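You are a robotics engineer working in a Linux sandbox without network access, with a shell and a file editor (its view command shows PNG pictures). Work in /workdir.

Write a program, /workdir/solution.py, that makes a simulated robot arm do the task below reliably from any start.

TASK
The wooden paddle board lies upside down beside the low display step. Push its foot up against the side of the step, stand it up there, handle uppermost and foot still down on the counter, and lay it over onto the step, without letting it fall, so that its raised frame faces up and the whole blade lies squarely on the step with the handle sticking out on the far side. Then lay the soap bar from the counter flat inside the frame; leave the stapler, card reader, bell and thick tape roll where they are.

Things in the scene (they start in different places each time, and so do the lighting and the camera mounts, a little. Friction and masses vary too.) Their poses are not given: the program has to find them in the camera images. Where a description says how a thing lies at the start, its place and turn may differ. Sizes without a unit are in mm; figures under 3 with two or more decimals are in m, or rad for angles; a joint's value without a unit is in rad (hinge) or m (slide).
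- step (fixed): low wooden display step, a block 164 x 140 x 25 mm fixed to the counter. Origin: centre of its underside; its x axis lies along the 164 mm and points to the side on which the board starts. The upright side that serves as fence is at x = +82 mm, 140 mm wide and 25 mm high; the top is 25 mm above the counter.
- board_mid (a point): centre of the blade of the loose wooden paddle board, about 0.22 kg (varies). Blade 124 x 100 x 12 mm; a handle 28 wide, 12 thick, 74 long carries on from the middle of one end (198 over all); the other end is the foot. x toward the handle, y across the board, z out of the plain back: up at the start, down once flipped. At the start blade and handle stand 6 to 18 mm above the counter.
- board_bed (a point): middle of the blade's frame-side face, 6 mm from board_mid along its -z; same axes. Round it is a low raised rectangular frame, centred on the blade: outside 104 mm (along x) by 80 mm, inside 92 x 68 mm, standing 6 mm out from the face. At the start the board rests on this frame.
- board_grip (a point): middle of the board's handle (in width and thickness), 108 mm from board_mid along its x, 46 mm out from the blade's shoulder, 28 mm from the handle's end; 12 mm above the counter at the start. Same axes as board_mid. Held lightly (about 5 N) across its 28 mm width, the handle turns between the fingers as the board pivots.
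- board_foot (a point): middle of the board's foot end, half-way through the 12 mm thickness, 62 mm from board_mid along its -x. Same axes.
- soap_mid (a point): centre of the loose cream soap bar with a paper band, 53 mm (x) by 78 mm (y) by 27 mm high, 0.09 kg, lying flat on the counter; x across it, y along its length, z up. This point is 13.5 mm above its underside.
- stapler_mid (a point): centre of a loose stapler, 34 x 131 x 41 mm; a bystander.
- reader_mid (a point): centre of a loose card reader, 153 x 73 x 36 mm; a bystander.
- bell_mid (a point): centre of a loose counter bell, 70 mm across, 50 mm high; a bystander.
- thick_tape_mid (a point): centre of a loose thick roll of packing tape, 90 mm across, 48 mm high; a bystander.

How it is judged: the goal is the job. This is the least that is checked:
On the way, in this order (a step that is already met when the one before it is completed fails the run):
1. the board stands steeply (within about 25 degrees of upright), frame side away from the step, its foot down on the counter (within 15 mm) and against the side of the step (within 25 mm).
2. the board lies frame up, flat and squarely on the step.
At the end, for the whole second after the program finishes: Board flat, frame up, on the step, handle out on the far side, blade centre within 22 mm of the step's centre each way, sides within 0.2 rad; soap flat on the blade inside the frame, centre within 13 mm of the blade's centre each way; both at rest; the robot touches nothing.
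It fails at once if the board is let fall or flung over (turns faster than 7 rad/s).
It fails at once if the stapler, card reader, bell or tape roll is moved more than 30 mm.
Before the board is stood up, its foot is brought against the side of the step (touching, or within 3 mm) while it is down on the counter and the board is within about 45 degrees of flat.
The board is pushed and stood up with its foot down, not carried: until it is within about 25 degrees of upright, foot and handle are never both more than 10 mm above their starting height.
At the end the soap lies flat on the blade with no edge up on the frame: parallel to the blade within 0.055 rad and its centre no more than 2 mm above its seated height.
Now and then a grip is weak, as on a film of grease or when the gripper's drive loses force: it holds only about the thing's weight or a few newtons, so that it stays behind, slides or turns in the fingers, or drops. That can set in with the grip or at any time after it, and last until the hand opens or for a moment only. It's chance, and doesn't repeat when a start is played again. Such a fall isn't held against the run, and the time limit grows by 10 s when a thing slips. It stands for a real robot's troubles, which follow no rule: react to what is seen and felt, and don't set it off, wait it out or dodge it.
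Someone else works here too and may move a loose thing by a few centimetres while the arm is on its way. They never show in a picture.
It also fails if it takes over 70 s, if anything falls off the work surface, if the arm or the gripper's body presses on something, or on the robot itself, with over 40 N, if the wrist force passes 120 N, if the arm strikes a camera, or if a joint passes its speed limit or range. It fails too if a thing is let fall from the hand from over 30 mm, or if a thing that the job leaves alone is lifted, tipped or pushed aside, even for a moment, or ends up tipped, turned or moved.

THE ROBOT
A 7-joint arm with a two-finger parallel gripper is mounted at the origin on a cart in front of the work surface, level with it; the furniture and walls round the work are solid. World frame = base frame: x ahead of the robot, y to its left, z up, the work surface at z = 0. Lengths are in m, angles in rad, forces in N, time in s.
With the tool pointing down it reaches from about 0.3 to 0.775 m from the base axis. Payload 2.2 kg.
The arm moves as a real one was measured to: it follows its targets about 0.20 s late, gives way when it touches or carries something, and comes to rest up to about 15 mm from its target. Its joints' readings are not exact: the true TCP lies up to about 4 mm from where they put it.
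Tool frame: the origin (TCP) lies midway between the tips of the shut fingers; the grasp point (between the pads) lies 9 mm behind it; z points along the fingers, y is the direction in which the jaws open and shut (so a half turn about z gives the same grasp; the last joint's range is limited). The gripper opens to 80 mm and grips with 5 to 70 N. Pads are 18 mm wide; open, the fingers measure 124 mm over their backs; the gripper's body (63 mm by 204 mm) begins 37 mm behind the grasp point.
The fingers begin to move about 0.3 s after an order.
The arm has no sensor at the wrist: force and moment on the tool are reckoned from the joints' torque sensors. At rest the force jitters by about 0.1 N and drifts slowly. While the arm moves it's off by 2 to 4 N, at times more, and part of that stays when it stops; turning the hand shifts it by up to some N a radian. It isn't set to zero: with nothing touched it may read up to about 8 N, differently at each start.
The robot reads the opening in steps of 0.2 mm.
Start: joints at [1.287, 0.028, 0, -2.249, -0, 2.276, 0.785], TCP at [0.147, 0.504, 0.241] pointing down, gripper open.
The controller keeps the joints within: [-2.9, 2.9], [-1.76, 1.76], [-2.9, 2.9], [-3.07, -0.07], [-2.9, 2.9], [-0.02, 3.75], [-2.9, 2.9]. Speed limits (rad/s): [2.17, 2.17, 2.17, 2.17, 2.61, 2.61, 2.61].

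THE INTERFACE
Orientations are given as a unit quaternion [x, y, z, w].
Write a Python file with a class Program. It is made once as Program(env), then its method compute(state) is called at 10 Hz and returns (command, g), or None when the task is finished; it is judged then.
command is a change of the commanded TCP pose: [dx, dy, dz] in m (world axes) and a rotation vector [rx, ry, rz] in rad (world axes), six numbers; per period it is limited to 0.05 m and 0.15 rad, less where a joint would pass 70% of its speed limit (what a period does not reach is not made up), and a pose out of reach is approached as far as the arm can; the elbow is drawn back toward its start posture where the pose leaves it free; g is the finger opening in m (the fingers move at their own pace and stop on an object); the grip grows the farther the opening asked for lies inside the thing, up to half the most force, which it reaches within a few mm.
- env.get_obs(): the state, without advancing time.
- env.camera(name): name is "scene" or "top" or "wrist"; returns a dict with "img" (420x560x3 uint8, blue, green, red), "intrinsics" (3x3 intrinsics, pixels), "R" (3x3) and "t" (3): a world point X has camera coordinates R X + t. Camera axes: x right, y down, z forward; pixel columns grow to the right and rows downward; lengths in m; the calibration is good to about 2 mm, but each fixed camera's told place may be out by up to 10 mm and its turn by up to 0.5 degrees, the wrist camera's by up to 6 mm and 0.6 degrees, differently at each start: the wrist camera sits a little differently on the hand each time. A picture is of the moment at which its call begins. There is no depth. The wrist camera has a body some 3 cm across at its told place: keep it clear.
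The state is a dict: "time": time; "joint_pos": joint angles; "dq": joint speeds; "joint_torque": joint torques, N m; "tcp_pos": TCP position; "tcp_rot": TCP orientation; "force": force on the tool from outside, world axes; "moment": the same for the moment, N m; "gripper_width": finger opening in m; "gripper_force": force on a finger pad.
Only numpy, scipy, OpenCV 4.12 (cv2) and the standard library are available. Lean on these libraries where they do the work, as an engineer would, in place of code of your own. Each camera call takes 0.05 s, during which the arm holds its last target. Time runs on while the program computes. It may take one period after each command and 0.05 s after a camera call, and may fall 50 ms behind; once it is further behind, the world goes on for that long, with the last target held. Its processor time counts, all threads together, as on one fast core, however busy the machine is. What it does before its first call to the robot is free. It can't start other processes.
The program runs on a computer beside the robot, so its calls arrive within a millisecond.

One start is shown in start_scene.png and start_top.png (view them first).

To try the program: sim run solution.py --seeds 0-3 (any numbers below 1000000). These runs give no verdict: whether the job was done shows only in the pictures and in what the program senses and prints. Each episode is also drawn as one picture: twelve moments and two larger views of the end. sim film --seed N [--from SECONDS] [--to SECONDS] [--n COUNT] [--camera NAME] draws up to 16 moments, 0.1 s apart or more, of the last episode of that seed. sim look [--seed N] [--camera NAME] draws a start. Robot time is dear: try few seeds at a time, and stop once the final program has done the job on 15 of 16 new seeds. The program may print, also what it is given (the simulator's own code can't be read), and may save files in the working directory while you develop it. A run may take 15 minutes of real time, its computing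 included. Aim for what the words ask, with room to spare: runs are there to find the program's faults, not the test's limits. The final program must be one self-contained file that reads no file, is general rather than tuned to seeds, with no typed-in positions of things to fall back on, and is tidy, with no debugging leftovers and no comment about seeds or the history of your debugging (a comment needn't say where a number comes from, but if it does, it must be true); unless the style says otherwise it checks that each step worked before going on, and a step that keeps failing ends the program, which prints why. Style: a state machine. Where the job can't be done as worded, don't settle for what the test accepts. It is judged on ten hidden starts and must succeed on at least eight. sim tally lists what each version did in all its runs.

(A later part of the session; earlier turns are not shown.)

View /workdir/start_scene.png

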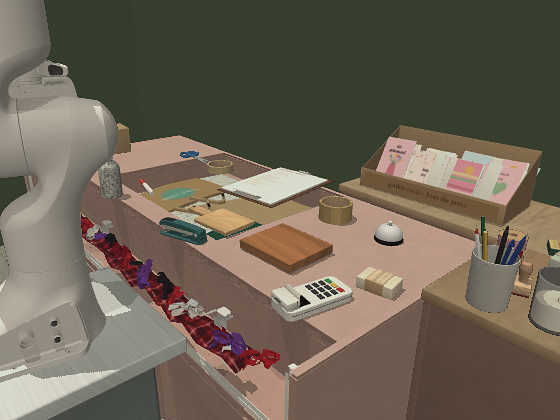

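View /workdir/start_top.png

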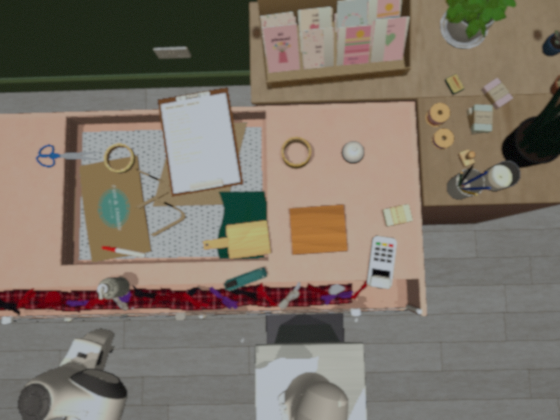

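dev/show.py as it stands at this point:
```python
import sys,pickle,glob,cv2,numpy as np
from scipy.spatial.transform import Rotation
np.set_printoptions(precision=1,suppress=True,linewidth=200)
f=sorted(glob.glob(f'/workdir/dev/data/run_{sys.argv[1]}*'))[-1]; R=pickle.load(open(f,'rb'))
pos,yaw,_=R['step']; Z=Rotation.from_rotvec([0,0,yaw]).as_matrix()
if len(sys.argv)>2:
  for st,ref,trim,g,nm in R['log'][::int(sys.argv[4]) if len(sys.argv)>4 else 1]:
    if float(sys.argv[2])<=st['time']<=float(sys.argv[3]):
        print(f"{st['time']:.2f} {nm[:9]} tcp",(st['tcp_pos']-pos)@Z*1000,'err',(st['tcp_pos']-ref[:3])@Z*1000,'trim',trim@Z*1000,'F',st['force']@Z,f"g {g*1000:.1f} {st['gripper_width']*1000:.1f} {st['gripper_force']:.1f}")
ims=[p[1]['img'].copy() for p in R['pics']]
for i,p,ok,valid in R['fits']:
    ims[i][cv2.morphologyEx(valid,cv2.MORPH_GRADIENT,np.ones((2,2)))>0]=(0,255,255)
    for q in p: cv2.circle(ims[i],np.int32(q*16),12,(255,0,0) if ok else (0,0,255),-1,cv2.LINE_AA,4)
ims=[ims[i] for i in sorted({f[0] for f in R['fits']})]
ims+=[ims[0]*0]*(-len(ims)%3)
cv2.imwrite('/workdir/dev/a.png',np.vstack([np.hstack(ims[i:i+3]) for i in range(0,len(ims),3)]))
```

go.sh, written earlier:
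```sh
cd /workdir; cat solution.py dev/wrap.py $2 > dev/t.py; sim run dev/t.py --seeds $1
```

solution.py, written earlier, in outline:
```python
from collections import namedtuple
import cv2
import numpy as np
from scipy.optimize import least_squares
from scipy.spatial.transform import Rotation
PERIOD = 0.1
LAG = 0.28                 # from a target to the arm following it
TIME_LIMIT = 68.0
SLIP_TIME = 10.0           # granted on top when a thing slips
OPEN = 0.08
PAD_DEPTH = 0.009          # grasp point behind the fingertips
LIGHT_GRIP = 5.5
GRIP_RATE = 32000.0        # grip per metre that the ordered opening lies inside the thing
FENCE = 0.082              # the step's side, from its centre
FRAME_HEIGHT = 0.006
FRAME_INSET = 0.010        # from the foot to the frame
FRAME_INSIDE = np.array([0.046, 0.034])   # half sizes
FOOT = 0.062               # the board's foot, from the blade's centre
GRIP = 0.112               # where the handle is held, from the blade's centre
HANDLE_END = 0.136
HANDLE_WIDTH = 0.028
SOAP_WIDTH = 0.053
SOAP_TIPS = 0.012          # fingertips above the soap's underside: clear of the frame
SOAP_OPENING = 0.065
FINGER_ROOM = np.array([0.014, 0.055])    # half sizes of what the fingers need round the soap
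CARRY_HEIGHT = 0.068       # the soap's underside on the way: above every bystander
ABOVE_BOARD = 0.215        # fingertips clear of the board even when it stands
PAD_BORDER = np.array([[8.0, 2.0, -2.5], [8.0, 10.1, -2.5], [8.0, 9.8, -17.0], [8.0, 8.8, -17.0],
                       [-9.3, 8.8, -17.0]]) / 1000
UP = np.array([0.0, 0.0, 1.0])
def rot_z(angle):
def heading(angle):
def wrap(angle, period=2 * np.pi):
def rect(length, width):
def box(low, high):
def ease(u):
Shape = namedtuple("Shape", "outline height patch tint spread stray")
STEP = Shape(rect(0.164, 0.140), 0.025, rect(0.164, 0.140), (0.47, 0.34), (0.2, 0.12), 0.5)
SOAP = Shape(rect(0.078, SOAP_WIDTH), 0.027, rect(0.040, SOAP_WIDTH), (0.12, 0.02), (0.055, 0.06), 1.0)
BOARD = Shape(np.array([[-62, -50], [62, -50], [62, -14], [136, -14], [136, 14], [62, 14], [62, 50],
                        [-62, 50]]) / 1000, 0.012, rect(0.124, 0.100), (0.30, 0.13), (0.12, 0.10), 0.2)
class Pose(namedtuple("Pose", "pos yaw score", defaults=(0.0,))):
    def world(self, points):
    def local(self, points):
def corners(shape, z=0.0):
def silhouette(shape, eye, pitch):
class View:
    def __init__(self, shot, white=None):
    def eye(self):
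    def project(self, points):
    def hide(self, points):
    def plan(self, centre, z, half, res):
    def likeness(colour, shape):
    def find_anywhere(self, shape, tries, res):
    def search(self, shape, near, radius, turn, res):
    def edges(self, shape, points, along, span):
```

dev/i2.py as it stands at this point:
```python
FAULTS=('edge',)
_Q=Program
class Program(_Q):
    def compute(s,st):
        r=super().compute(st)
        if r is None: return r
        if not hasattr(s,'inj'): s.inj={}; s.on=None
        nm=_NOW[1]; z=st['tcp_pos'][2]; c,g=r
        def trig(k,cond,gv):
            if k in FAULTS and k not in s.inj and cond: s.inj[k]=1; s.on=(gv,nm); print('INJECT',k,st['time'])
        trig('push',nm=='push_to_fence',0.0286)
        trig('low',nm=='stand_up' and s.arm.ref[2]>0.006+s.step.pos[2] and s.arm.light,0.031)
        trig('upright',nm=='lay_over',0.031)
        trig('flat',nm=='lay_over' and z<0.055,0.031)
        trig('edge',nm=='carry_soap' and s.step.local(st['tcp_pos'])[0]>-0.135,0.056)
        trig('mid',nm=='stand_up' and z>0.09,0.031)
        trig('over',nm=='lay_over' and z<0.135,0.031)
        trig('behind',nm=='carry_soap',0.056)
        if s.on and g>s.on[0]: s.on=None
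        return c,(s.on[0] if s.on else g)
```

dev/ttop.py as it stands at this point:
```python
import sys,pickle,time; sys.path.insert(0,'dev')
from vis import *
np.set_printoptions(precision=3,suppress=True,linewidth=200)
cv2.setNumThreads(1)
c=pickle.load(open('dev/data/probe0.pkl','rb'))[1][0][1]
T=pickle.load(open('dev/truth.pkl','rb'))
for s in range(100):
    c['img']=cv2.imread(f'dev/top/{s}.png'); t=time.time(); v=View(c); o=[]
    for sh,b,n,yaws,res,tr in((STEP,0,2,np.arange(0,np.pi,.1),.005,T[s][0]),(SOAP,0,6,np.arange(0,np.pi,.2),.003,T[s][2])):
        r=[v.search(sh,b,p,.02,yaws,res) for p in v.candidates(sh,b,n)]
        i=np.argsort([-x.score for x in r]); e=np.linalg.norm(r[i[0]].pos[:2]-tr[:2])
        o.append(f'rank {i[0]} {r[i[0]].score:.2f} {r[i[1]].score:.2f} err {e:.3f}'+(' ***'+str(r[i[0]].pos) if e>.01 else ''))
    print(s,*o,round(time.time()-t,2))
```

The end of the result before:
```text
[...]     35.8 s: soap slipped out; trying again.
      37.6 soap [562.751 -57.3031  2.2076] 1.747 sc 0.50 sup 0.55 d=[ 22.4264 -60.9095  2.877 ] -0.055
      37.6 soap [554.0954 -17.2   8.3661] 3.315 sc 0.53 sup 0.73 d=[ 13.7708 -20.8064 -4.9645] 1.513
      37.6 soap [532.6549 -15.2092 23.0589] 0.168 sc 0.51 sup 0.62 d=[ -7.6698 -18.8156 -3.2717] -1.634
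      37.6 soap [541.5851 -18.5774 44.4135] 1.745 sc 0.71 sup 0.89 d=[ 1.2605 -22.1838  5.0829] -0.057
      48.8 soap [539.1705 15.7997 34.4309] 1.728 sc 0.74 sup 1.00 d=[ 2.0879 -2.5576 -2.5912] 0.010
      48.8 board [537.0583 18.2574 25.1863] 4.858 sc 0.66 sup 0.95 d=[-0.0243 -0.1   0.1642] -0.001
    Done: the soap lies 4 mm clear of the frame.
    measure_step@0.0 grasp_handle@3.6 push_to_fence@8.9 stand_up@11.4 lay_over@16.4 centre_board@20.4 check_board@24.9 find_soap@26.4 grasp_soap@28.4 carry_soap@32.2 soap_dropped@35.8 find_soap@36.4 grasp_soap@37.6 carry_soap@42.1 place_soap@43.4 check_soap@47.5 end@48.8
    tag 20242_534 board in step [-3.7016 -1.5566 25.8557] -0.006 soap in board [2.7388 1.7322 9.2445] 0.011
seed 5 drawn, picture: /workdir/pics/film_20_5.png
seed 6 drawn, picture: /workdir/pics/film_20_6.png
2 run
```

```bash
cd /workdir; sed -i 's/>-0.135/>-0.20/' dev/inj.py; (echo "FAULTS=('edge',)"; cat dev/inj.py) > dev/i2.py; (echo "FAULTS=('mid',)"; cat dev/inj.py) > dev/i1.py
bash dev/go.sh 7,10 dev/i2.py;  bash dev/go.sh 18 dev/i1.py
cat > dev/ttop.py <<'E'
import sys,pickle,time; sys.path.insert(0,'.')
from solution import *
from multiprocessing import Pool
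cv2.setNumThreads(1)
P=pickle.load(open('dev/data/probe0.pkl','rb'))[1][0]; T=pickle.load(open('dev/truth.pkl','rb'))
def f(s):
    class E:
        def get_obs(x): return P[2]
        def camera(x,n): return dict(P[1],img=cv2.imread(f'dev/top/{s}.png'))
    p=Program(E()); next(p.running,None)
    return [[t.score,np.linalg.norm(t.pos[:2]-r[:2])] for t,r in zip((p.step,p.board,p.soap),T[s])]
A=np.array(Pool(4).map(f,range(100))); print(A[...,0].min(0),np.argwhere(A[...,1]>.012),np.sort(A[:,2,0])[:5])
E
python3 dev/ttop.py
```

```text
seed 7: ran (56.81 s, 4.51 s of it while the program computed)
  peaks (forces smoothed over 0.04 s; joint_speed as a share of its limit): {'wrist_N': 43.41, 'joint_speed': 0.34}
  printed:
      3.8 step [545.1232 10.5696 -0.3733] 1.457 sc 1.07 sup 1.00 d=[ 1.1232 -5.4304 -0.3733] -0.002
      5.6 board [549.3232 202.3905  7.1259] 1.587 sc 0.60 sup 1.00 d=[-1.0732 7.0156 1.4992] -0.014
       16.8 foot gap 1 length 174.6 fence 2.8
       21.9 shoulder -0.05299999999999998
      26.4 board [546.811  9.571  25.5804] 4.603 sc 0.80 sup 1.00 d=[ 1.3739 -3.7454 0.9536] 0.004
      26.4 step [544.7002 13.8446 -1.052 ] 1.461 sc 0.34 sup 1.00 d=[-0.7369 0.5281 -0.6787] 0.004
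      28.2 soap [ 503.2461 -241.7158  -1.4844] 1.439 sc 0.62 sup 1.00 d=[-1.8771 3.7146 -1.1112] 0.025
    INJECT edge 34.2583
    35.0 s: soap slipped out; trying again.
      36.8 soap [494.0696 -98.3634  5.4009] 1.463 sc 0.39 sup 0.58 d=[-39.558 -46.5861  6.4529] 0.005
      36.8 soap [494.0791 -97.5572  7.3336] 1.466 sc 0.36 sup 0.59 d=[-39.5485 -45.7799 -5.6144] 0.007
      36.8 soap NONE [561.2123 -87.8708 27.2448] -0.103 sc 0.35 sup 0.39 d=[ 27.5848 -36.0935  1.2968] -1.561
      36.8 soap NONE [506.4831 -75.0262 33.3919] -0.141 sc 0.33 sup 0.61 d=[-27.1444 -23.2489 -5.5561] -1.600
      38.9 soap NONE [ 500.552 -101.869 -25.731] 1.466 sc 0.30 sup 0.62 d=[ 6.4824 -3.5056 -31.1319] 0.003
    38.9 s: soap not where it was expected; trying again.
      42.8 soap [ 496.9122 -101.3726 -13.9036] 1.472 sc 0.37 sup 0.53 d=[ -0.211  -7.9421 -12.8516] 0.059
      42.8 soap NONE [480.6588 -74.8428 20.6989] -0.101 sc 0.34 sup 0.48 d=[-16.4644 18.5877  7.7508] -1.515
      42.8 soap NONE [503.5643 -87.46  32.1296] 1.385 sc 0.30 sup 0.55 d=[6.4411 5.9704 6.1816] -0.028
      42.8 soap NONE [441.3276 -44.1595 31.683 ] 1.370 sc 0.29 sup 0.41 d=[-55.7956 49.2709 -7.2651] -0.043
    42.8 s: no room for the fingers beside the soap; trying again.
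      49.0 soap NONE [520.7246 -95.5804 -7.228 ] 1.469 sc 0.34 sup 0.50 d=[22.5406 3.6559 6.6756] -0.004
    49.0 s: soap not where it was expected; trying again.
      53.1 soap [583.645 -33.3881 -4.6496] 1.466 sc 0.44 sup 0.63 d=[60.5218 61.0423 -3.5976] 0.052
      53.1 soap NONE [560.4355 -97.3428 17.7402] -0.111 sc 0.34 sup 0.52 d=[37.3124 -2.9123 4.7922] -1.525
      53.1 soap [516.8156 -94.8705 32.8337] 1.430 sc 0.42 sup 0.55 d=[-6.3076 -0.4401 6.8856] 0.016
      53.1 soap [516.7282 -94.2044 34.7514] 1.453 sc 0.36 sup 0.52 d=[-6.395  0.226 -4.1967] 0.039
      55.3 soap NONE [582.2185 -32.3585 -1.0896] 1.458 sc 0.37 sup 0.55 d=[-1.4265 1.0296 3.56 ] -0.008
    Stopped: soap not where it was expected, three times.
    measure_step@0.0 grasp_handle@3.8 push_to_fence@9.1 stand_up@11.8 lay_over@16.8 centre_board@20.9 check_board@25.3 find_soap@26.4 grasp_soap@28.2 carry_soap@31.9 soap_dropped@35.0 find_soap@35.6 search_soap@38.9 find_soap@40.5 slide_soap@42.8 find_soap@47.8 search_soap@49.0 find_soap@50.9
    tag 20318_544 board in step [-4.0158 -2.5675 26.6323] 0.001 soap in board [ 38.6813  41.3036 -30.23  ] 0.005
seed 10: ran (49.92 s, 2.92 s of it while the program computed)
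  peaks (forces smoothed over 0.04 s; joint_speed as a share of its limit): {'wrist_N': 11.68, 'joint_speed': 0.35}
  printed:
      3.8 step [540.4793 -6.599  -0.1371] 1.424 sc 1.05 sup 1.00 d=[ 4.4793 -6.599 -0.1371] -0.035
      5.6 board [581.2981 188.8055  8.5605] 1.557 sc 0.58 sup 0.99 d=[-0.4544 6.5991 2.6976] 0.027
    10.8 s: fingers stopped above the handle; trying again.
      11.6 board [581.152 188.967  8.8492] 1.558 sc 0.58 sup 0.99 d=[-0.1461 0.1616 0.2887] 0.001
       23.0 foot gap 1 length 173.7 fence 2.3
       28.0 shoulder -0.050999999999999976
      32.8 board [540.6961 -6.4733 26.1308] 4.570 sc 0.90 sup 1.00 d=[-0.1249 -2.1787 1.2679] 0.005
      32.8 step [540.985  -3.8298  0.1059] 1.426 sc 0.49 sup 1.00 d=[0.164 0.4648 0.243 ] 0.003
      34.6 soap [ 496.5205 -278.1154  -0.8117] 1.406 sc 0.76 sup 1.00 d=[ 0.0412 0.4836 -0.6746] -0.008
    INJECT edge 40.725
    41.4 s: soap slipped out; trying again.
      43.0 soap [577.3036 -51.0386  0.1017] 1.427 sc 0.37 sup 0.50 d=[47.77  15.192 -0.0042] 0.001
      43.0 soap [572.0764 -43.058  14.0662] 1.427 sc 0.38 sup 0.50 d=[42.5428 23.1726 -0.0397] 0.001
      43.0 soap NONE [ 552.1432 -105.4806  26.5764] -0.141 sc 0.36 sup 0.33 d=[ 22.6097 -39.25  -0.5295] -1.566
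      43.0 soap NONE [498.9035 -89.424  35.5895] -0.152 sc 0.35 sup 0.57 d=[-30.63  -23.1933 -4.5164] -1.577
      45.2 soap NONE [575.9813 -45.3413  9.0979] 1.427 sc 0.36 sup 0.53 d=[ 3.905 -2.2833 -4.9683] 0.000
    45.2 s: soap not where it was expected; trying again.
    46.6 s: soap not found in the top picture; trying again.
    47.5 s: soap not found in the top picture; trying again.
    Stopped: soap not found in the top picture, three times.
    measure_step@0.0 grasp_handle@3.8 push_to_fence@15.4 stand_up@18.2 lay_over@23.0 centre_board@27.0 check_board@31.4 find_soap@32.8 grasp_soap@34.6 carry_soap@38.2 soap_dropped@41.4 find_soap@42.0 search_soap@45.2
    tag 20307_540 board in step [-2.6575 -0.0949 26.0249] 0.002 soap in board [ 31.7709  36.2461 -12.0646] -0.002
seed 7 drawn, picture: /workdir/pics/film_22_7.png
seed 10 drawn, picture: /workdir/pics/film_22_10.png
2 run
seed 18: ran (69.25 s, 1.55 s of it while the program computed)
  peaks (forces smoothed over 0.04 s; joint_speed as a share of its limit): {'wrist_N': 11.85, 'joint_speed': 0.56}; upsets: ['soap was moved 35 mm at 51.9 s']
  printed:
      3.4 step [495.02  79.5127 -0.581 ] 1.389 sc 1.04 sup 1.00 d=[ -0.98  -12.4873 -0.581 ] -0.070
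      5.2 board [526.266 292.7285  7.7809] 1.422 sc 0.52 sup 1.00 d=[-2.0273 8.4105 2.3618] -0.036
    14.2 s: foot not felt against the step; trying again.
      15.4 board [518.5191 225.9716  7.1387] 1.363 sc 0.48 sup 0.87 d=[ -3.8769 -26.4153 -0.6422] -0.026
      16.6 board [519.2037 226.2382  7.4027] 1.368 sc 0.62 sup 0.98 d=[0.6846 0.2667 0.264 ] 0.005
    INJECT mid 25.4333
    26.1 s: handle slipped out while standing the board up; trying again.
      28.2 board [525.8334 231.2493  9.2813] 1.384 sc 0.98 sup 0.99 d=[ 1.5791 -6.981  3.8623] -0.005
      29.7 board [523.4597 232.3449  7.3938] 1.385 sc 0.57 sup 0.99 d=[-2.3737 1.0956 -1.8875] 0.001
       40.6 foot gap -1 length 174.1 fence 2.5
       45.9 shoulder -0.05399999999999998
      50.8 board [497.3215 77.8661 25.4238] 4.517 sc 0.82 sup 1.00 d=[ 1.8482 -4.1075 1.0048] -0.014
      50.8 step [496.1059 81.8384  0.1819] 1.394 sc 0.35 sup 1.00 d=[ 0.6326 -0.1353 0.7629] 0.006
      53.1 soap [ 562.6477 -296.1967  -1.2207] -0.949 sc 0.66 sup 0.95 d=[32.6277 15.2906 -0.6397] -0.007
      54.3 soap [ 561.9259 -295.8837  -0.7807] 2.191 sc 0.77 sup 1.00 d=[-0.7219 0.3129 0.44 ] -0.002
      67.8 soap [499.8085 78.7339 34.7039] 1.373 sc 0.81 sup 0.97 d=[ 2.487  0.8678 -2.72 ] -0.002
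      67.8 board [496.9612 77.9471 25.4805] 4.516 sc 0.65 sup 1.00 d=[-0.3602 0.081  0.0567] -0.001
    Done: the soap lies 5 mm clear of the frame.
    measure_step@0.0 grasp_handle@3.4 push_to_fence@8.6 grasp_handle@14.2 push_to_fence@20.1 stand_up@22.8 recover_board@26.1 find_board@26.9 grasp_handle@28.2 push_to_fence@33.3 stand_up@35.6 lay_over@40.6 centre_board@44.6 check_board@49.3 find_soap@50.8 grasp_soap@54.3 carry_soap@58.0 place_soap@62.5 check_soap@66.5 end@67.8
    tag 20400_496 board in step [-3.6805 -1.5255 25.2986] -0.02 soap in board [-1.3279  2.6387  9.2233] -0.001
seed 18 drawn, picture: /workdir/pics/film_23_18.png
1 run
[0.         0.69147092 0.4914977 ] [[15  2]] [0.4914977  0.4916133  0.52987206 0.59565663 0.60047281]
```

```bash
cd /workdir; python3 dev/show.py 20400 8 14.3 1; cp dev/a.png dev/c.png; python3 dev/show.py 20307 6.3 9.5 1; cp dev/a.png dev/b.png;  python3 dev/show.py 20318 42.8 48 3
```

View /workdir/dev/a.png

View /workdir/dev/b.png

```text
8.07 grasp_han tcp [323.7  11.5   4.7] err [-1.1  1.   1.1] trim [ 4.6 -3.3  3.1] F [-2.1 -0.3  1. ] g 26.0 60.1 0.0
8.18 grasp_han tcp [325.   10.6   5.9] err [0.1 0.1 2.3] trim [ 4.5 -3.3  3.1] F [-1.   0.6  0.3] g 26.0 53.8 0.0
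8.28 grasp_han tcp [325.5  10.3   6.4] err [ 0.7 -0.2  2.8] trim [ 4.4 -3.2  2.4] F [-1.1  0.8  0.8] g 26.0 44.3 0.0
8.38 grasp_han tcp [325.5  10.2   6.4] err [ 0.6 -0.3  2.8] trim [ 4.2 -3.2  1.7] F [-1.3  0.5  0.2] g 26.0 34.4 0.0
8.47 grasp_han tcp [325.6  10.3   6.4] err [ 0.7 -0.2  2.8] trim [ 4.  -3.1  1. ] F [-1.3  0.8  1.3] g 26.0 27.7 35.0
8.57 push_to_f tcp [325.6  10.3   6.4] err [2.3 0.1 2.8] trim [ 3.9 -3.1  0.3] F [-1.4  0.7  1.8] g 26.0 27.7 35.0
8.68 push_to_f tcp [325.6  10.3   6.3] err [6.8 1.  2.7] trim [ 3.7 -3.  -0.4] F [-0.5  0.4  1.4] g 26.0 27.9 10.2
8.78 push_to_f tcp [325.4  10.3   6.1] err [13.2  2.3  2.5] trim [ 3.7 -3.  -1. ] F [-1.3  0.7  0.8] g 26.0 27.9 7.2
8.88 push_to_f tcp [324.6  10.    5.4] err [20.4  3.5  1.8] trim [ 3.7 -2.8 -1.5] F [-2.8  1.1  0.8] g 26.0 27.9 7.1
8.97 push_to_f tcp [322.1   8.7   4.2] err [26.5  3.9  0.6] trim [ 3.6 -2.5 -1.6] F [-1.6  1.1 -0.4] g 26.0 28.1 7.1
9.07 push_to_f tcp [316.9   7.    2.2] err [30.1  3.9 -1.4] trim [ 3.5 -2.1 -1.3] F [-2.2  1.8  0.4] g 26.0 28.1 7.1
9.18 push_to_f tcp [311.7   3.    1.7] err [32.8  1.4 -1.9] trim [ 3.3 -0.9 -0.8] F [-0.5  2.1  4.9] g 26.0 28.3 6.9
9.28 push_to_f tcp [306.3  -0.1   1.7] err [34.  -0.4 -1.9] trim [ 3.   0.8 -0.3] F [1.5 1.5 3.5] g 26.0 27.7 35.1
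9.38 push_to_f tcp [299.8  -1.7   1.7] err [31.9 -1.2 -1.9] trim [2.6 2.6 0.2] F [1.9 0.7 3. ] g 26.0 27.7 34.8
9.47 push_to_f tcp [292.3  -2.1   1.7] err [26.1 -1.3 -1.9] trim [2.3 4.1 0.7] F [2.6 0.  4.6] g 26.0 27.7 34.8
9.57 push_to_f tcp [285.1  -1.7   1.7] err [18.9 -0.9 -1.9] trim [2.1 5.2 1.2] F [1.3 0.  1.6] g 26.0 27.7 34.8
9.68 push_to_f tcp [279.3  -0.7   1.6] err [13.1  0.2 -2. ] trim [2.  5.8 1.6] F [ 0.4 -0.1  1.4] g 26.0 27.7 34.8
9.78 push_to_f tcp [275.9   0.5   1.6] err [ 9.7  1.3 -2. ] trim [2.  5.9 2.1] F [0.8 0.4 1.7] g 26.0 27.7 34.9
9.88 push_to_f tcp [274.4   1.3   1.7] err [ 8.2  2.1 -1.9] trim [0.  5.4 2.6] F [-1.2  0.1  0.9] g 26.0 27.7 35.0
9.97 push_to_f tcp [274.    1.6   1.7] err [ 7.8  2.5 -1.9] trim [-1.9  4.8  3.1] F [-0.7  0.3  1.7] g 26.0 27.7 35.2
10.07 push_to_f tcp [273.    1.6   1.7] err [ 6.8  2.4 -1.9] trim [-3.6  4.2  3.6] F [-0.2  1.6  1.5] g 26.0 27.7 35.5
10.18 push_to_f tcp [270.6   1.1   1.7] err [ 4.4  1.9 -1.9] trim [-4.7  3.7  4.1] F [-0.9  1.  -1. ] g 26.0 27.7 35.4
10.28 push_to_f tcp [267.6   0.2   1.8] err [ 3.4  1.1 -1.8] trim [-5.   3.4  4.5] F [-0.8  1.7  0.8] g 26.0 27.7 35.2
10.38 push_to_f tcp [265.3  -0.6   1.8] err [ 3.1  0.2 -1.8] trim [-4.8  3.3  5. ] F [ 0.1  1.1 -0.2] g 26.0 27.7 34.9
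10.47 push_to_f tcp [263.9  -1.    1.8] err [ 3.7 -0.2 -1.8] trim [-4.8  3.4  5.4] F [ 0.4  1.3 -2.1] g 26.0 27.7 34.8
10.57 push_to_f tcp [263.   -1.    1.8] err [ 4.8 -0.2 -1.8] trim [-4.8  3.4  5.9] F [ 0.4  0.8 -1.3] g 26.0 27.7 34.7
10.68 push_to_f tcp [262.   -0.8   1.8] err [ 5.8 -0.  -1.8] trim [-4.8  3.4  6.3] F [ 0.8  1.  -1. ] g 26.0 27.7 34.7
10.78 push_to_f tcp [260.3  -0.6   1.8] err [ 6.1  0.2 -1.8] trim [-4.8  3.4  6.8] F [-0.3  0.7 -1.7] g 26.0 27.7 34.7
10.88 push_to_f tcp [258.   -0.5   1.9] err [ 5.8  0.2 -1.7] trim [-4.8  3.3  7.2] F [-0.6  0.5  1.3] g 26.0 27.7 34.7
10.97 push_to_f tcp [255.6  -0.6   2.1] err [ 5.4  0.2 -1.5] trim [-4.8  3.2  7.6] F [-2.1  0.4 -2.8] g 26.0 27.7 34.7
11.07 push_to_f tcp [253.3  -0.8   2.3] err [ 5.1 -0.  -1.2] trim [-4.8  3.2  7.9] F [-1.8 -0.3 -1.1] g 26.0 27.7 34.7
11.18 push_to_f tcp [251.   -0.9   2.6] err [ 4.8 -0.1 -1. ] trim [-4.8  3.3  8.1] F [-1.8  0.9 -1.3] g 26.0 27.7 34.7
11.28 push_to_f tcp [248.8  -0.9   2.7] err [ 4.6 -0.1 -0.9] trim [-4.8  3.3  8.4] F [-1.9  0.1 -1.4] g 26.0 27.7 34.7
11.38 push_to_f tcp [246.7  -0.7   2.8] err [ 4.5 -0.  -0.8] trim [-4.8  3.3  8.6] F [-1.3  1.3 -2.4] g 26.0 27.7 34.7
11.47 push_to_f tcp [245.5  -0.5   3. ] err [ 5.3  0.2 -0.6] trim [-4.8  3.2  8.7] F [ 0.9  1.6 -1.3] g 26.0 27.7 34.7
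11.57 push_to_f tcp [245.4   0.    3.5] err [ 7.2  0.7 -0.1] trim [-4.8  3.1  8.7] F [-0.9  1.3 -1.3] g 26.0 27.7 34.7
11.68 push_to_f tcp [245.2   0.4   3.9] err [9.  1.1 0.3] trim [-4.8  2.8  8.7] F [ 1.3  1.4 -0.3] g 26.0 27.7 34.6
11.78 push_to_f tcp [245.1   0.7   4.3] err [10.9  1.4  0.7] trim [-4.8  2.4  8.5] F [ 1.9  0.8 -2.1] g 26.0 27.7 34.6
11.88 push_to_f tcp [245.    0.9   4.6] err [12.8  1.5  1. ] trim [-4.8  2.   8.3] F [ 3.3  1.1 -1.9] g 26.0 27.7 34.6
11.97 push_to_f tcp [244.9   1.    4.7] err [14.7  1.6  1.1] trim [-4.8  1.6  8. ] F [ 3.3  1.5 -2.3] g 26.0 27.7 34.6
12.07 push_to_f tcp [244.9   1.    4.7] err [16.7  1.6  1.1] trim [-4.8  1.2  7.7] F [ 4.4  1.8 -2.4] g 26.0 27.7 34.6
12.18 push_to_f tcp [244.8   1.    4.7] err [0.  1.7 1.1] trim [-4.8  0.7  7.4] F [ 5.2  1.9 -2.1] g 60.0 27.7 34.6
12.28 push_to_f tcp [244.8   1.    4.7] err [0.  1.7 1.1] trim [-4.8  0.3  7.2] F [ 4.9  1.3 -2.4] g 60.0 27.7 34.6
12.38 push_to_f tcp [245.    1.2   4.7] err [0.2 1.9 1.1] trim [-4.9 -0.2  6.9] F [ 1.2  1.4 -1.8] g 60.0 27.7 34.6
12.47 push_to_f tcp [245.    1.2   4.7] err [0.2 1.9 1.1] trim [-5.  -0.7  6.6] F [ 1.7  1.9 -1.1] g 60.0 27.7 34.6
12.57 push_to_f tcp [243.9   0.7   4.6] err [-0.8  1.4  1. ] trim [-4.7 -1.   6.3] F [-0.2  1.5 -1.2] g 60.0 34.0 0.0
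12.68 push_to_f tcp [242.2  -0.2   4.4] err [-2.6  0.5  0.8] trim [-4.1 -1.1  6.1] F [-1.8  1.1 -1.5] g 60.0 43.5 0.0
12.78 push_to_f tcp [241.1  -0.5   4.2] err [-3.7  0.2  0.6] trim [-3.2 -1.2  6. ] F [-3.   0.1 -0.2] g 60.0 53.4 0.0
12.88 push_to_f tcp [240.9  -0.4   4.2] err [-3.9  0.4  0.6] trim [-2.2 -1.3  5.8] F [-3.1 -0.5  0.1] g 60.0 59.1 0.0
12.97 push_to_f tcp [241.1  -0.6   4.7] err [-3.7  0.2  1.1] trim [-1.3 -1.3  5.6] F [-3.4 -0.2  1.6] g 60.0 59.9 0.0
13.07 push_to_f tcp [241.5  -1.    5.3] err [-3.3 -0.3  0.2] trim [-0.4 -1.3  5.1] F [-2.4  0.3  0.5] g 60.0 60.1 0.0
13.18 push_to_f tcp [241.9  -1.4   5.8] err [-2.9 -0.7 -3.4] trim [ 0.3 -1.1  4.6] F [-3.2  1.1 -0. ] g 60.0 60.1 0.0
13.28 push_to_f tcp [242.2  -1.6   6.2] err [-2.6 -0.9 -9.1] trim [ 0.9 -0.9  4.6] F [-3.3  1.9 -0.1] g 60.0 60.1 0.0
13.38 push_to_f tcp [242.8  -1.8   6.6] err [ -2.   -1.1 -16.2] trim [ 1.4 -0.6  4.6] F [-3.2  2.2  0.2] g 60.0 60.1 0.0
13.47 push_to_f tcp [243.9  -2.1   8.1] err [ -0.9  -1.4 -23.2] trim [ 1.7 -0.2  4.6] F [-2.2  1.3  0.4] g 60.0 60.1 0.0
13.57 push_to_f tcp [245.1  -2.5  12. ] err [  0.3  -1.8 -27.9] trim [1.6 0.2 4.6] F [-2.8  1.6 -0.3] g 60.0 60.1 0.0
13.68 push_to_f tcp [246.3  -3.2  18.7] err [  1.5  -2.4 -29.6] trim [1.2 0.8 4.6] F [-1.6  2.1 -1.3] g 60.0 60.1 0.0
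13.78 push_to_f tcp [247.6  -4.2  27.4] err [  2.8  -3.5 -28.5] trim [0.5 1.7 4.6] F [-2.6  0.8  0.1] g 60.0 60.1 0.0
13.88 push_to_f tcp [248.7  -5.4  36.9] err [  3.9  -4.6 -25.1] trim [-0.5  2.9  4.6] F [-1.9  0.8 -1.7] g 60.0 60.1 0.0
13.97 push_to_f tcp [249.4  -6.   46. ] err [  4.6  -5.3 -20.1] trim [-1.6  4.2  4.6] F [-1.2 -0.5  0.5] g 60.0 60.1 0.0
14.07 push_to_f tcp [249.1  -5.5  53.7] err [  4.3  -4.8 -13.9] trim [-2.7  5.4  4.6] F [-2.3  0.6 -0.1] g 60.0 60.1 0.0
14.18 grasp_han tcp [247.8  -4.1  59.6] err [ -1.1  -3.8 -12.2] trim [-3.4  6.2  4.6] F [-3.7  0.4  0.4] g 80.0 60.1 0.0
14.28 grasp_han tcp [246.3  -2.4  63.6] err [-12.4  -3.1 -18.1] trim [-4.   6.6  4.7] F [-1.4 -0.2  0.7] g 80.0 60.1 0.0
6.31 grasp_han tcp [304.7   3.2  57.9] err [-2.8  0.8 24.5] trim [ 1.5 -2.3  1.8] F [ 3.3 -0.7  0.3] g 60.0 60.4 0.0
6.41 grasp_han tcp [304.5   5.9  42.4] err [-2.9  3.5  9. ] trim [ 2.  -3.3  1.8] F [ 2.9 -0.3  1.5] g 60.0 60.1 0.0
6.51 grasp_han tcp [304.3   7.3  33.7] err [-3.2  4.9  0.2] trim [ 2.8 -4.5  1.8] F [1.7 0.2 1.2] g 60.0 60.1 0.0
6.61 grasp_han tcp [305.    6.5  32. ] err [-2.4  4.  -1.5] trim [ 3.5 -5.5  1.8] F [ 2.7 -0.5  2.6] g 60.0 60.1 0.0
6.71 grasp_han tcp [306.6   3.9  34. ] err [-0.8  1.5  0.6] trim [ 3.7 -5.9  1.6] F [2.5 0.3 1.6] g 60.0 60.1 0.0
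6.81 grasp_han tcp [308.    1.5  36.1] err [ 0.5 -0.9  2.7] trim [ 3.6 -5.7  1. ] F [ 2.7 -1.4  2.1] g 60.0 60.1 0.0
6.91 grasp_han tcp [308.3   0.7  36.8] err [ 0.8 -1.7  5.8] trim [ 3.4 -5.2  0.1] F [ 3.3 -0.2  1.8] g 60.0 60.1 0.0
7.01 grasp_han tcp [308.1   0.8  36.3] err [ 0.6 -1.6  7.8] trim [ 3.2 -4.8  0.1] F [ 2.8 -0.1  1.5] g 60.0 60.1 0.0
7.11 grasp_han tcp [307.8   1.5  34.7] err [ 0.3 -0.9  8.7] trim [ 3.1 -4.6  0.1] F [ 2.  -0.5  1.7] g 60.0 60.1 0.0
7.21 grasp_han tcp [307.3   2.5  32.3] err [-0.1  0.1  8.9] trim [ 3.2 -4.6  0.1] F [ 3.5 -1.5  1.5] g 60.0 60.1 0.0
7.31 grasp_han tcp [307.    3.3  30.1] err [-0.5  0.9  9.1] trim [ 3.3 -4.8  0.1] F [ 3.  -0.5  4.1] g 60.0 60.1 0.0
7.41 grasp_han tcp [306.8   3.8  27.9] err [-0.7  1.3  9.4] trim [ 3.5 -5.1  0.1] F [2.7 0.3 3.4] g 60.0 60.1 0.0
7.51 grasp_han tcp [306.5   4.   25.6] err [-1.   1.5  9.6] trim [ 3.7 -5.5  0.1] F [2.4 0.6 2.9] g 60.0 60.1 0.0
7.61 grasp_han tcp [306.5   3.8  23.2] err [-1.   1.3  9.8] trim [ 3.9 -5.9  0.1] F [3.  1.6 1.6] g 60.0 60.1 0.0
7.71 grasp_han tcp [306.6   3.3  20.9] err [-0.8  0.9  9.9] trim [ 4.2 -6.1  0.1] F [ 2.7 -1.1  2. ] g 60.0 60.1 0.0
7.81 grasp_han tcp [306.9   2.9  18.4] err [-0.6  0.5 10. ] trim [ 4.3 -6.2  0.1] F [ 3.5 -0.6  0.8] g 60.0 60.1 0.0
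7.91 grasp_han tcp [307.1   2.6  15.9] err [-0.4  0.2  9.9] trim [ 4.4 -6.3  0.1] F [3.1 1.4 2.9] g 60.0 60.1 0.0
8.01 grasp_han tcp [307.2   2.5  13.3] err [-0.3  0.1  9.9] trim [ 4.5 -6.3  0.1] F [2.2 0.1 2.6] g 60.0 60.1 0.0
8.11 grasp_han tcp [307.3   2.5  10.8] err [-0.1  0.1  9.9] trim [ 4.5 -6.3  0.1] F [1.9 3.5 9.2] g 60.0 60.1 4.5
8.21 grasp_han tcp [307.4   2.4  10.8] err [-0.1 -0.1 12.3] trim [ 4.5 -6.3  0.1] F [1.4 3.9 8.6] g 60.0 59.9 3.1
8.31 grasp_han tcp [307.4   2.4  10.8] err [-0.1 -0.1 14.8] trim [ 4.5 -6.3  0.1] F [1.3 3.6 9.5] g 60.0 59.9 3.2
8.41 grasp_han tcp [307.4   2.4  10.7] err [-0.1 -0.   3.8] trim [ 4.6 -6.3  0.1] F [1.6 3.6 9.7] g 80.0 59.9 3.5
8.51 grasp_han tcp [307.4   2.4  10.7] err [-0.1 -0.   3.7] trim [ 4.6 -6.3  0.1] F [ 1.7  3.6 10.6] g 80.0 59.9 3.9
8.61 grasp_han tcp [307.5   2.3  10.8] err [ 0.1 -0.1  3.8] trim [ 4.6 -6.2  0.1] F [ 0.7  4.8 10.7] g 80.0 59.9 3.3
8.71 grasp_han tcp [307.6   2.3  10.8] err [ 0.1 -0.1  3.8] trim [ 4.5 -6.2  0.1] F [ 0.9  4.8 10. ] g 80.0 59.9 3.2
8.81 grasp_han tcp [308.3   2.7  11. ] err [0.8 0.3 4. ] trim [ 4.3 -6.3  0.1] F [-0.6  6.3  8.3] g 80.0 66.0 3.1
8.91 grasp_han tcp [309.3   3.2  11.1] err [1.8 0.8 4.1] trim [ 3.9 -6.5 -0.9] F [-0.4  5.9 10.3] g 80.0 75.7 3.7
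9.01 grasp_han tcp [309.7   3.5  11.1] err [2.2 1.1 4.1] trim [ 3.3 -6.8 -1.9] F [ 0.  5. 10.] g 80.0 79.4 3.6
9.11 grasp_han tcp [309.7   3.5  11.1] err [2.2 1.1 3.1] trim [ 2.8 -7.  -2.9] F [-0.9  5.3 10.7] g 80.0 79.8 4.0
9.21 grasp_han tcp [309.7   3.5  11.1] err [2.2 1.1 0.2] trim [ 2.2 -7.3 -4. ] F [-1.   6.1 10.8] g 80.0 80.0 4.2
9.31 grasp_han tcp [309.7   3.5  11. ] err [ 2.2  1.1 -4.3] trim [ 1.7 -7.6 -4. ] F [-0.9  6.6 10.9] g 80.0 80.0 4.6
9.41 grasp_han tcp [309.7   3.5  11.1] err [  2.2   1.  -10.1] trim [ 1.1 -7.8 -4. ] F [-0.3  5.   8.8] g 80.0 80.0 3.5
43.92 slide_soa tcp [-112.2   34.7  125.4] err [ 1.3 -0.6 21.1] trim [1.6 3.4 5.5] F [-1.5  0.5 -0.3] g 12.0 80.0 0.0
44.22 slide_soa tcp [-112.1   39.   112.6] err [ 4.9  3.9 51.4] trim [1.3 1.9 5.5] F [-2.2 -0.6  0.6] g 12.0 64.4 0.0
44.52 slide_soa tcp [-115.9   42.8   71.1] err [ 3.7  7.9 42.2] trim [ 0.9 -2.6  5.5] F [-3.1 -0.1  1.2] g 12.0 34.4 0.0
44.82 slide_soa tcp [-117.2   40.4   59.8] err [ 2.6  5.5 33.7] trim [ 0.9 -6.8  5.6] F [-0.2 11.  20.6] g 12.0 27.2 35.4
45.12 slide_soa tcp [-117.3   39.6   59.8] err [ 2.5  4.8 33.7] trim [ -0.3 -10.5   1.6] F [-1.1 13.1 22.2] g 12.0 27.2 35.3
45.42 slide_soa tcp [-117.5   39.    59.7] err [ 2.3  4.1 35.6] trim [ -2.1 -13.8  -4.4] F [ 1.6 14.8 30.1] g 12.0 27.2 35.7
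45.72 slide_soa tcp [-117.7   36.5   59.3] err [ 2.   1.7 41.2] trim [ -3.6 -15.8  -6.4] F [ 2.8 16.7 35. ] g 12.0 27.2 36.4
46.02 slide_soa tcp [-117.8   36.5   59.2] err [ 2.   1.7 47.1] trim [ -5.1 -17.1  -6.4] F [ 3.6 14.3 35. ] g 12.0 27.2 36.2
46.32 slide_soa tcp [-118.    34.6   59.6] err [ 1.8 -0.3 16.6] trim [ -5.1 -17.1  -6.4] F [0.8 4.  5.4] g 12.0 27.2 34.6
46.62 slide_soa tcp [-118.3   31.1   59.5] err [ -1.8 -11.9  16.4] trim [ -5.1 -17.1  -6.4] F [-0.8  8.3 17.2] g 12.0 27.2 35.4
46.92 slide_soa tcp [-118.2   31.5   59.3] err [ -7.8 -26.8  16.2] trim [ -5.1 -17.1  -6.4] F [-0.8  6.8 19.8] g 12.0 27.2 35.3
47.22 slide_soa tcp [-117.7   32.9   59.1] err [-10.6 -33.5  16. ] trim [ -5.1 -17.1  -6.4] F [-1.8  2.1 19.2] g 12.0 27.2 35.3
47.52 slide_soa tcp [-117.5   33.8   59.1] err [-10.4 -32.6  16. ] trim [ -5.1 -17.1  -6.4] F [-3.2 -1.1 17.9] g 12.0 27.2 35.1
47.82 find_soap tcp [-117.9   32.2   59.9] err [-0.4 -1.6 -5.1] trim [ -5.1 -16.7  -6.6] F [-1.6  2.6  2.4] g 80.0 27.2 34.5
```

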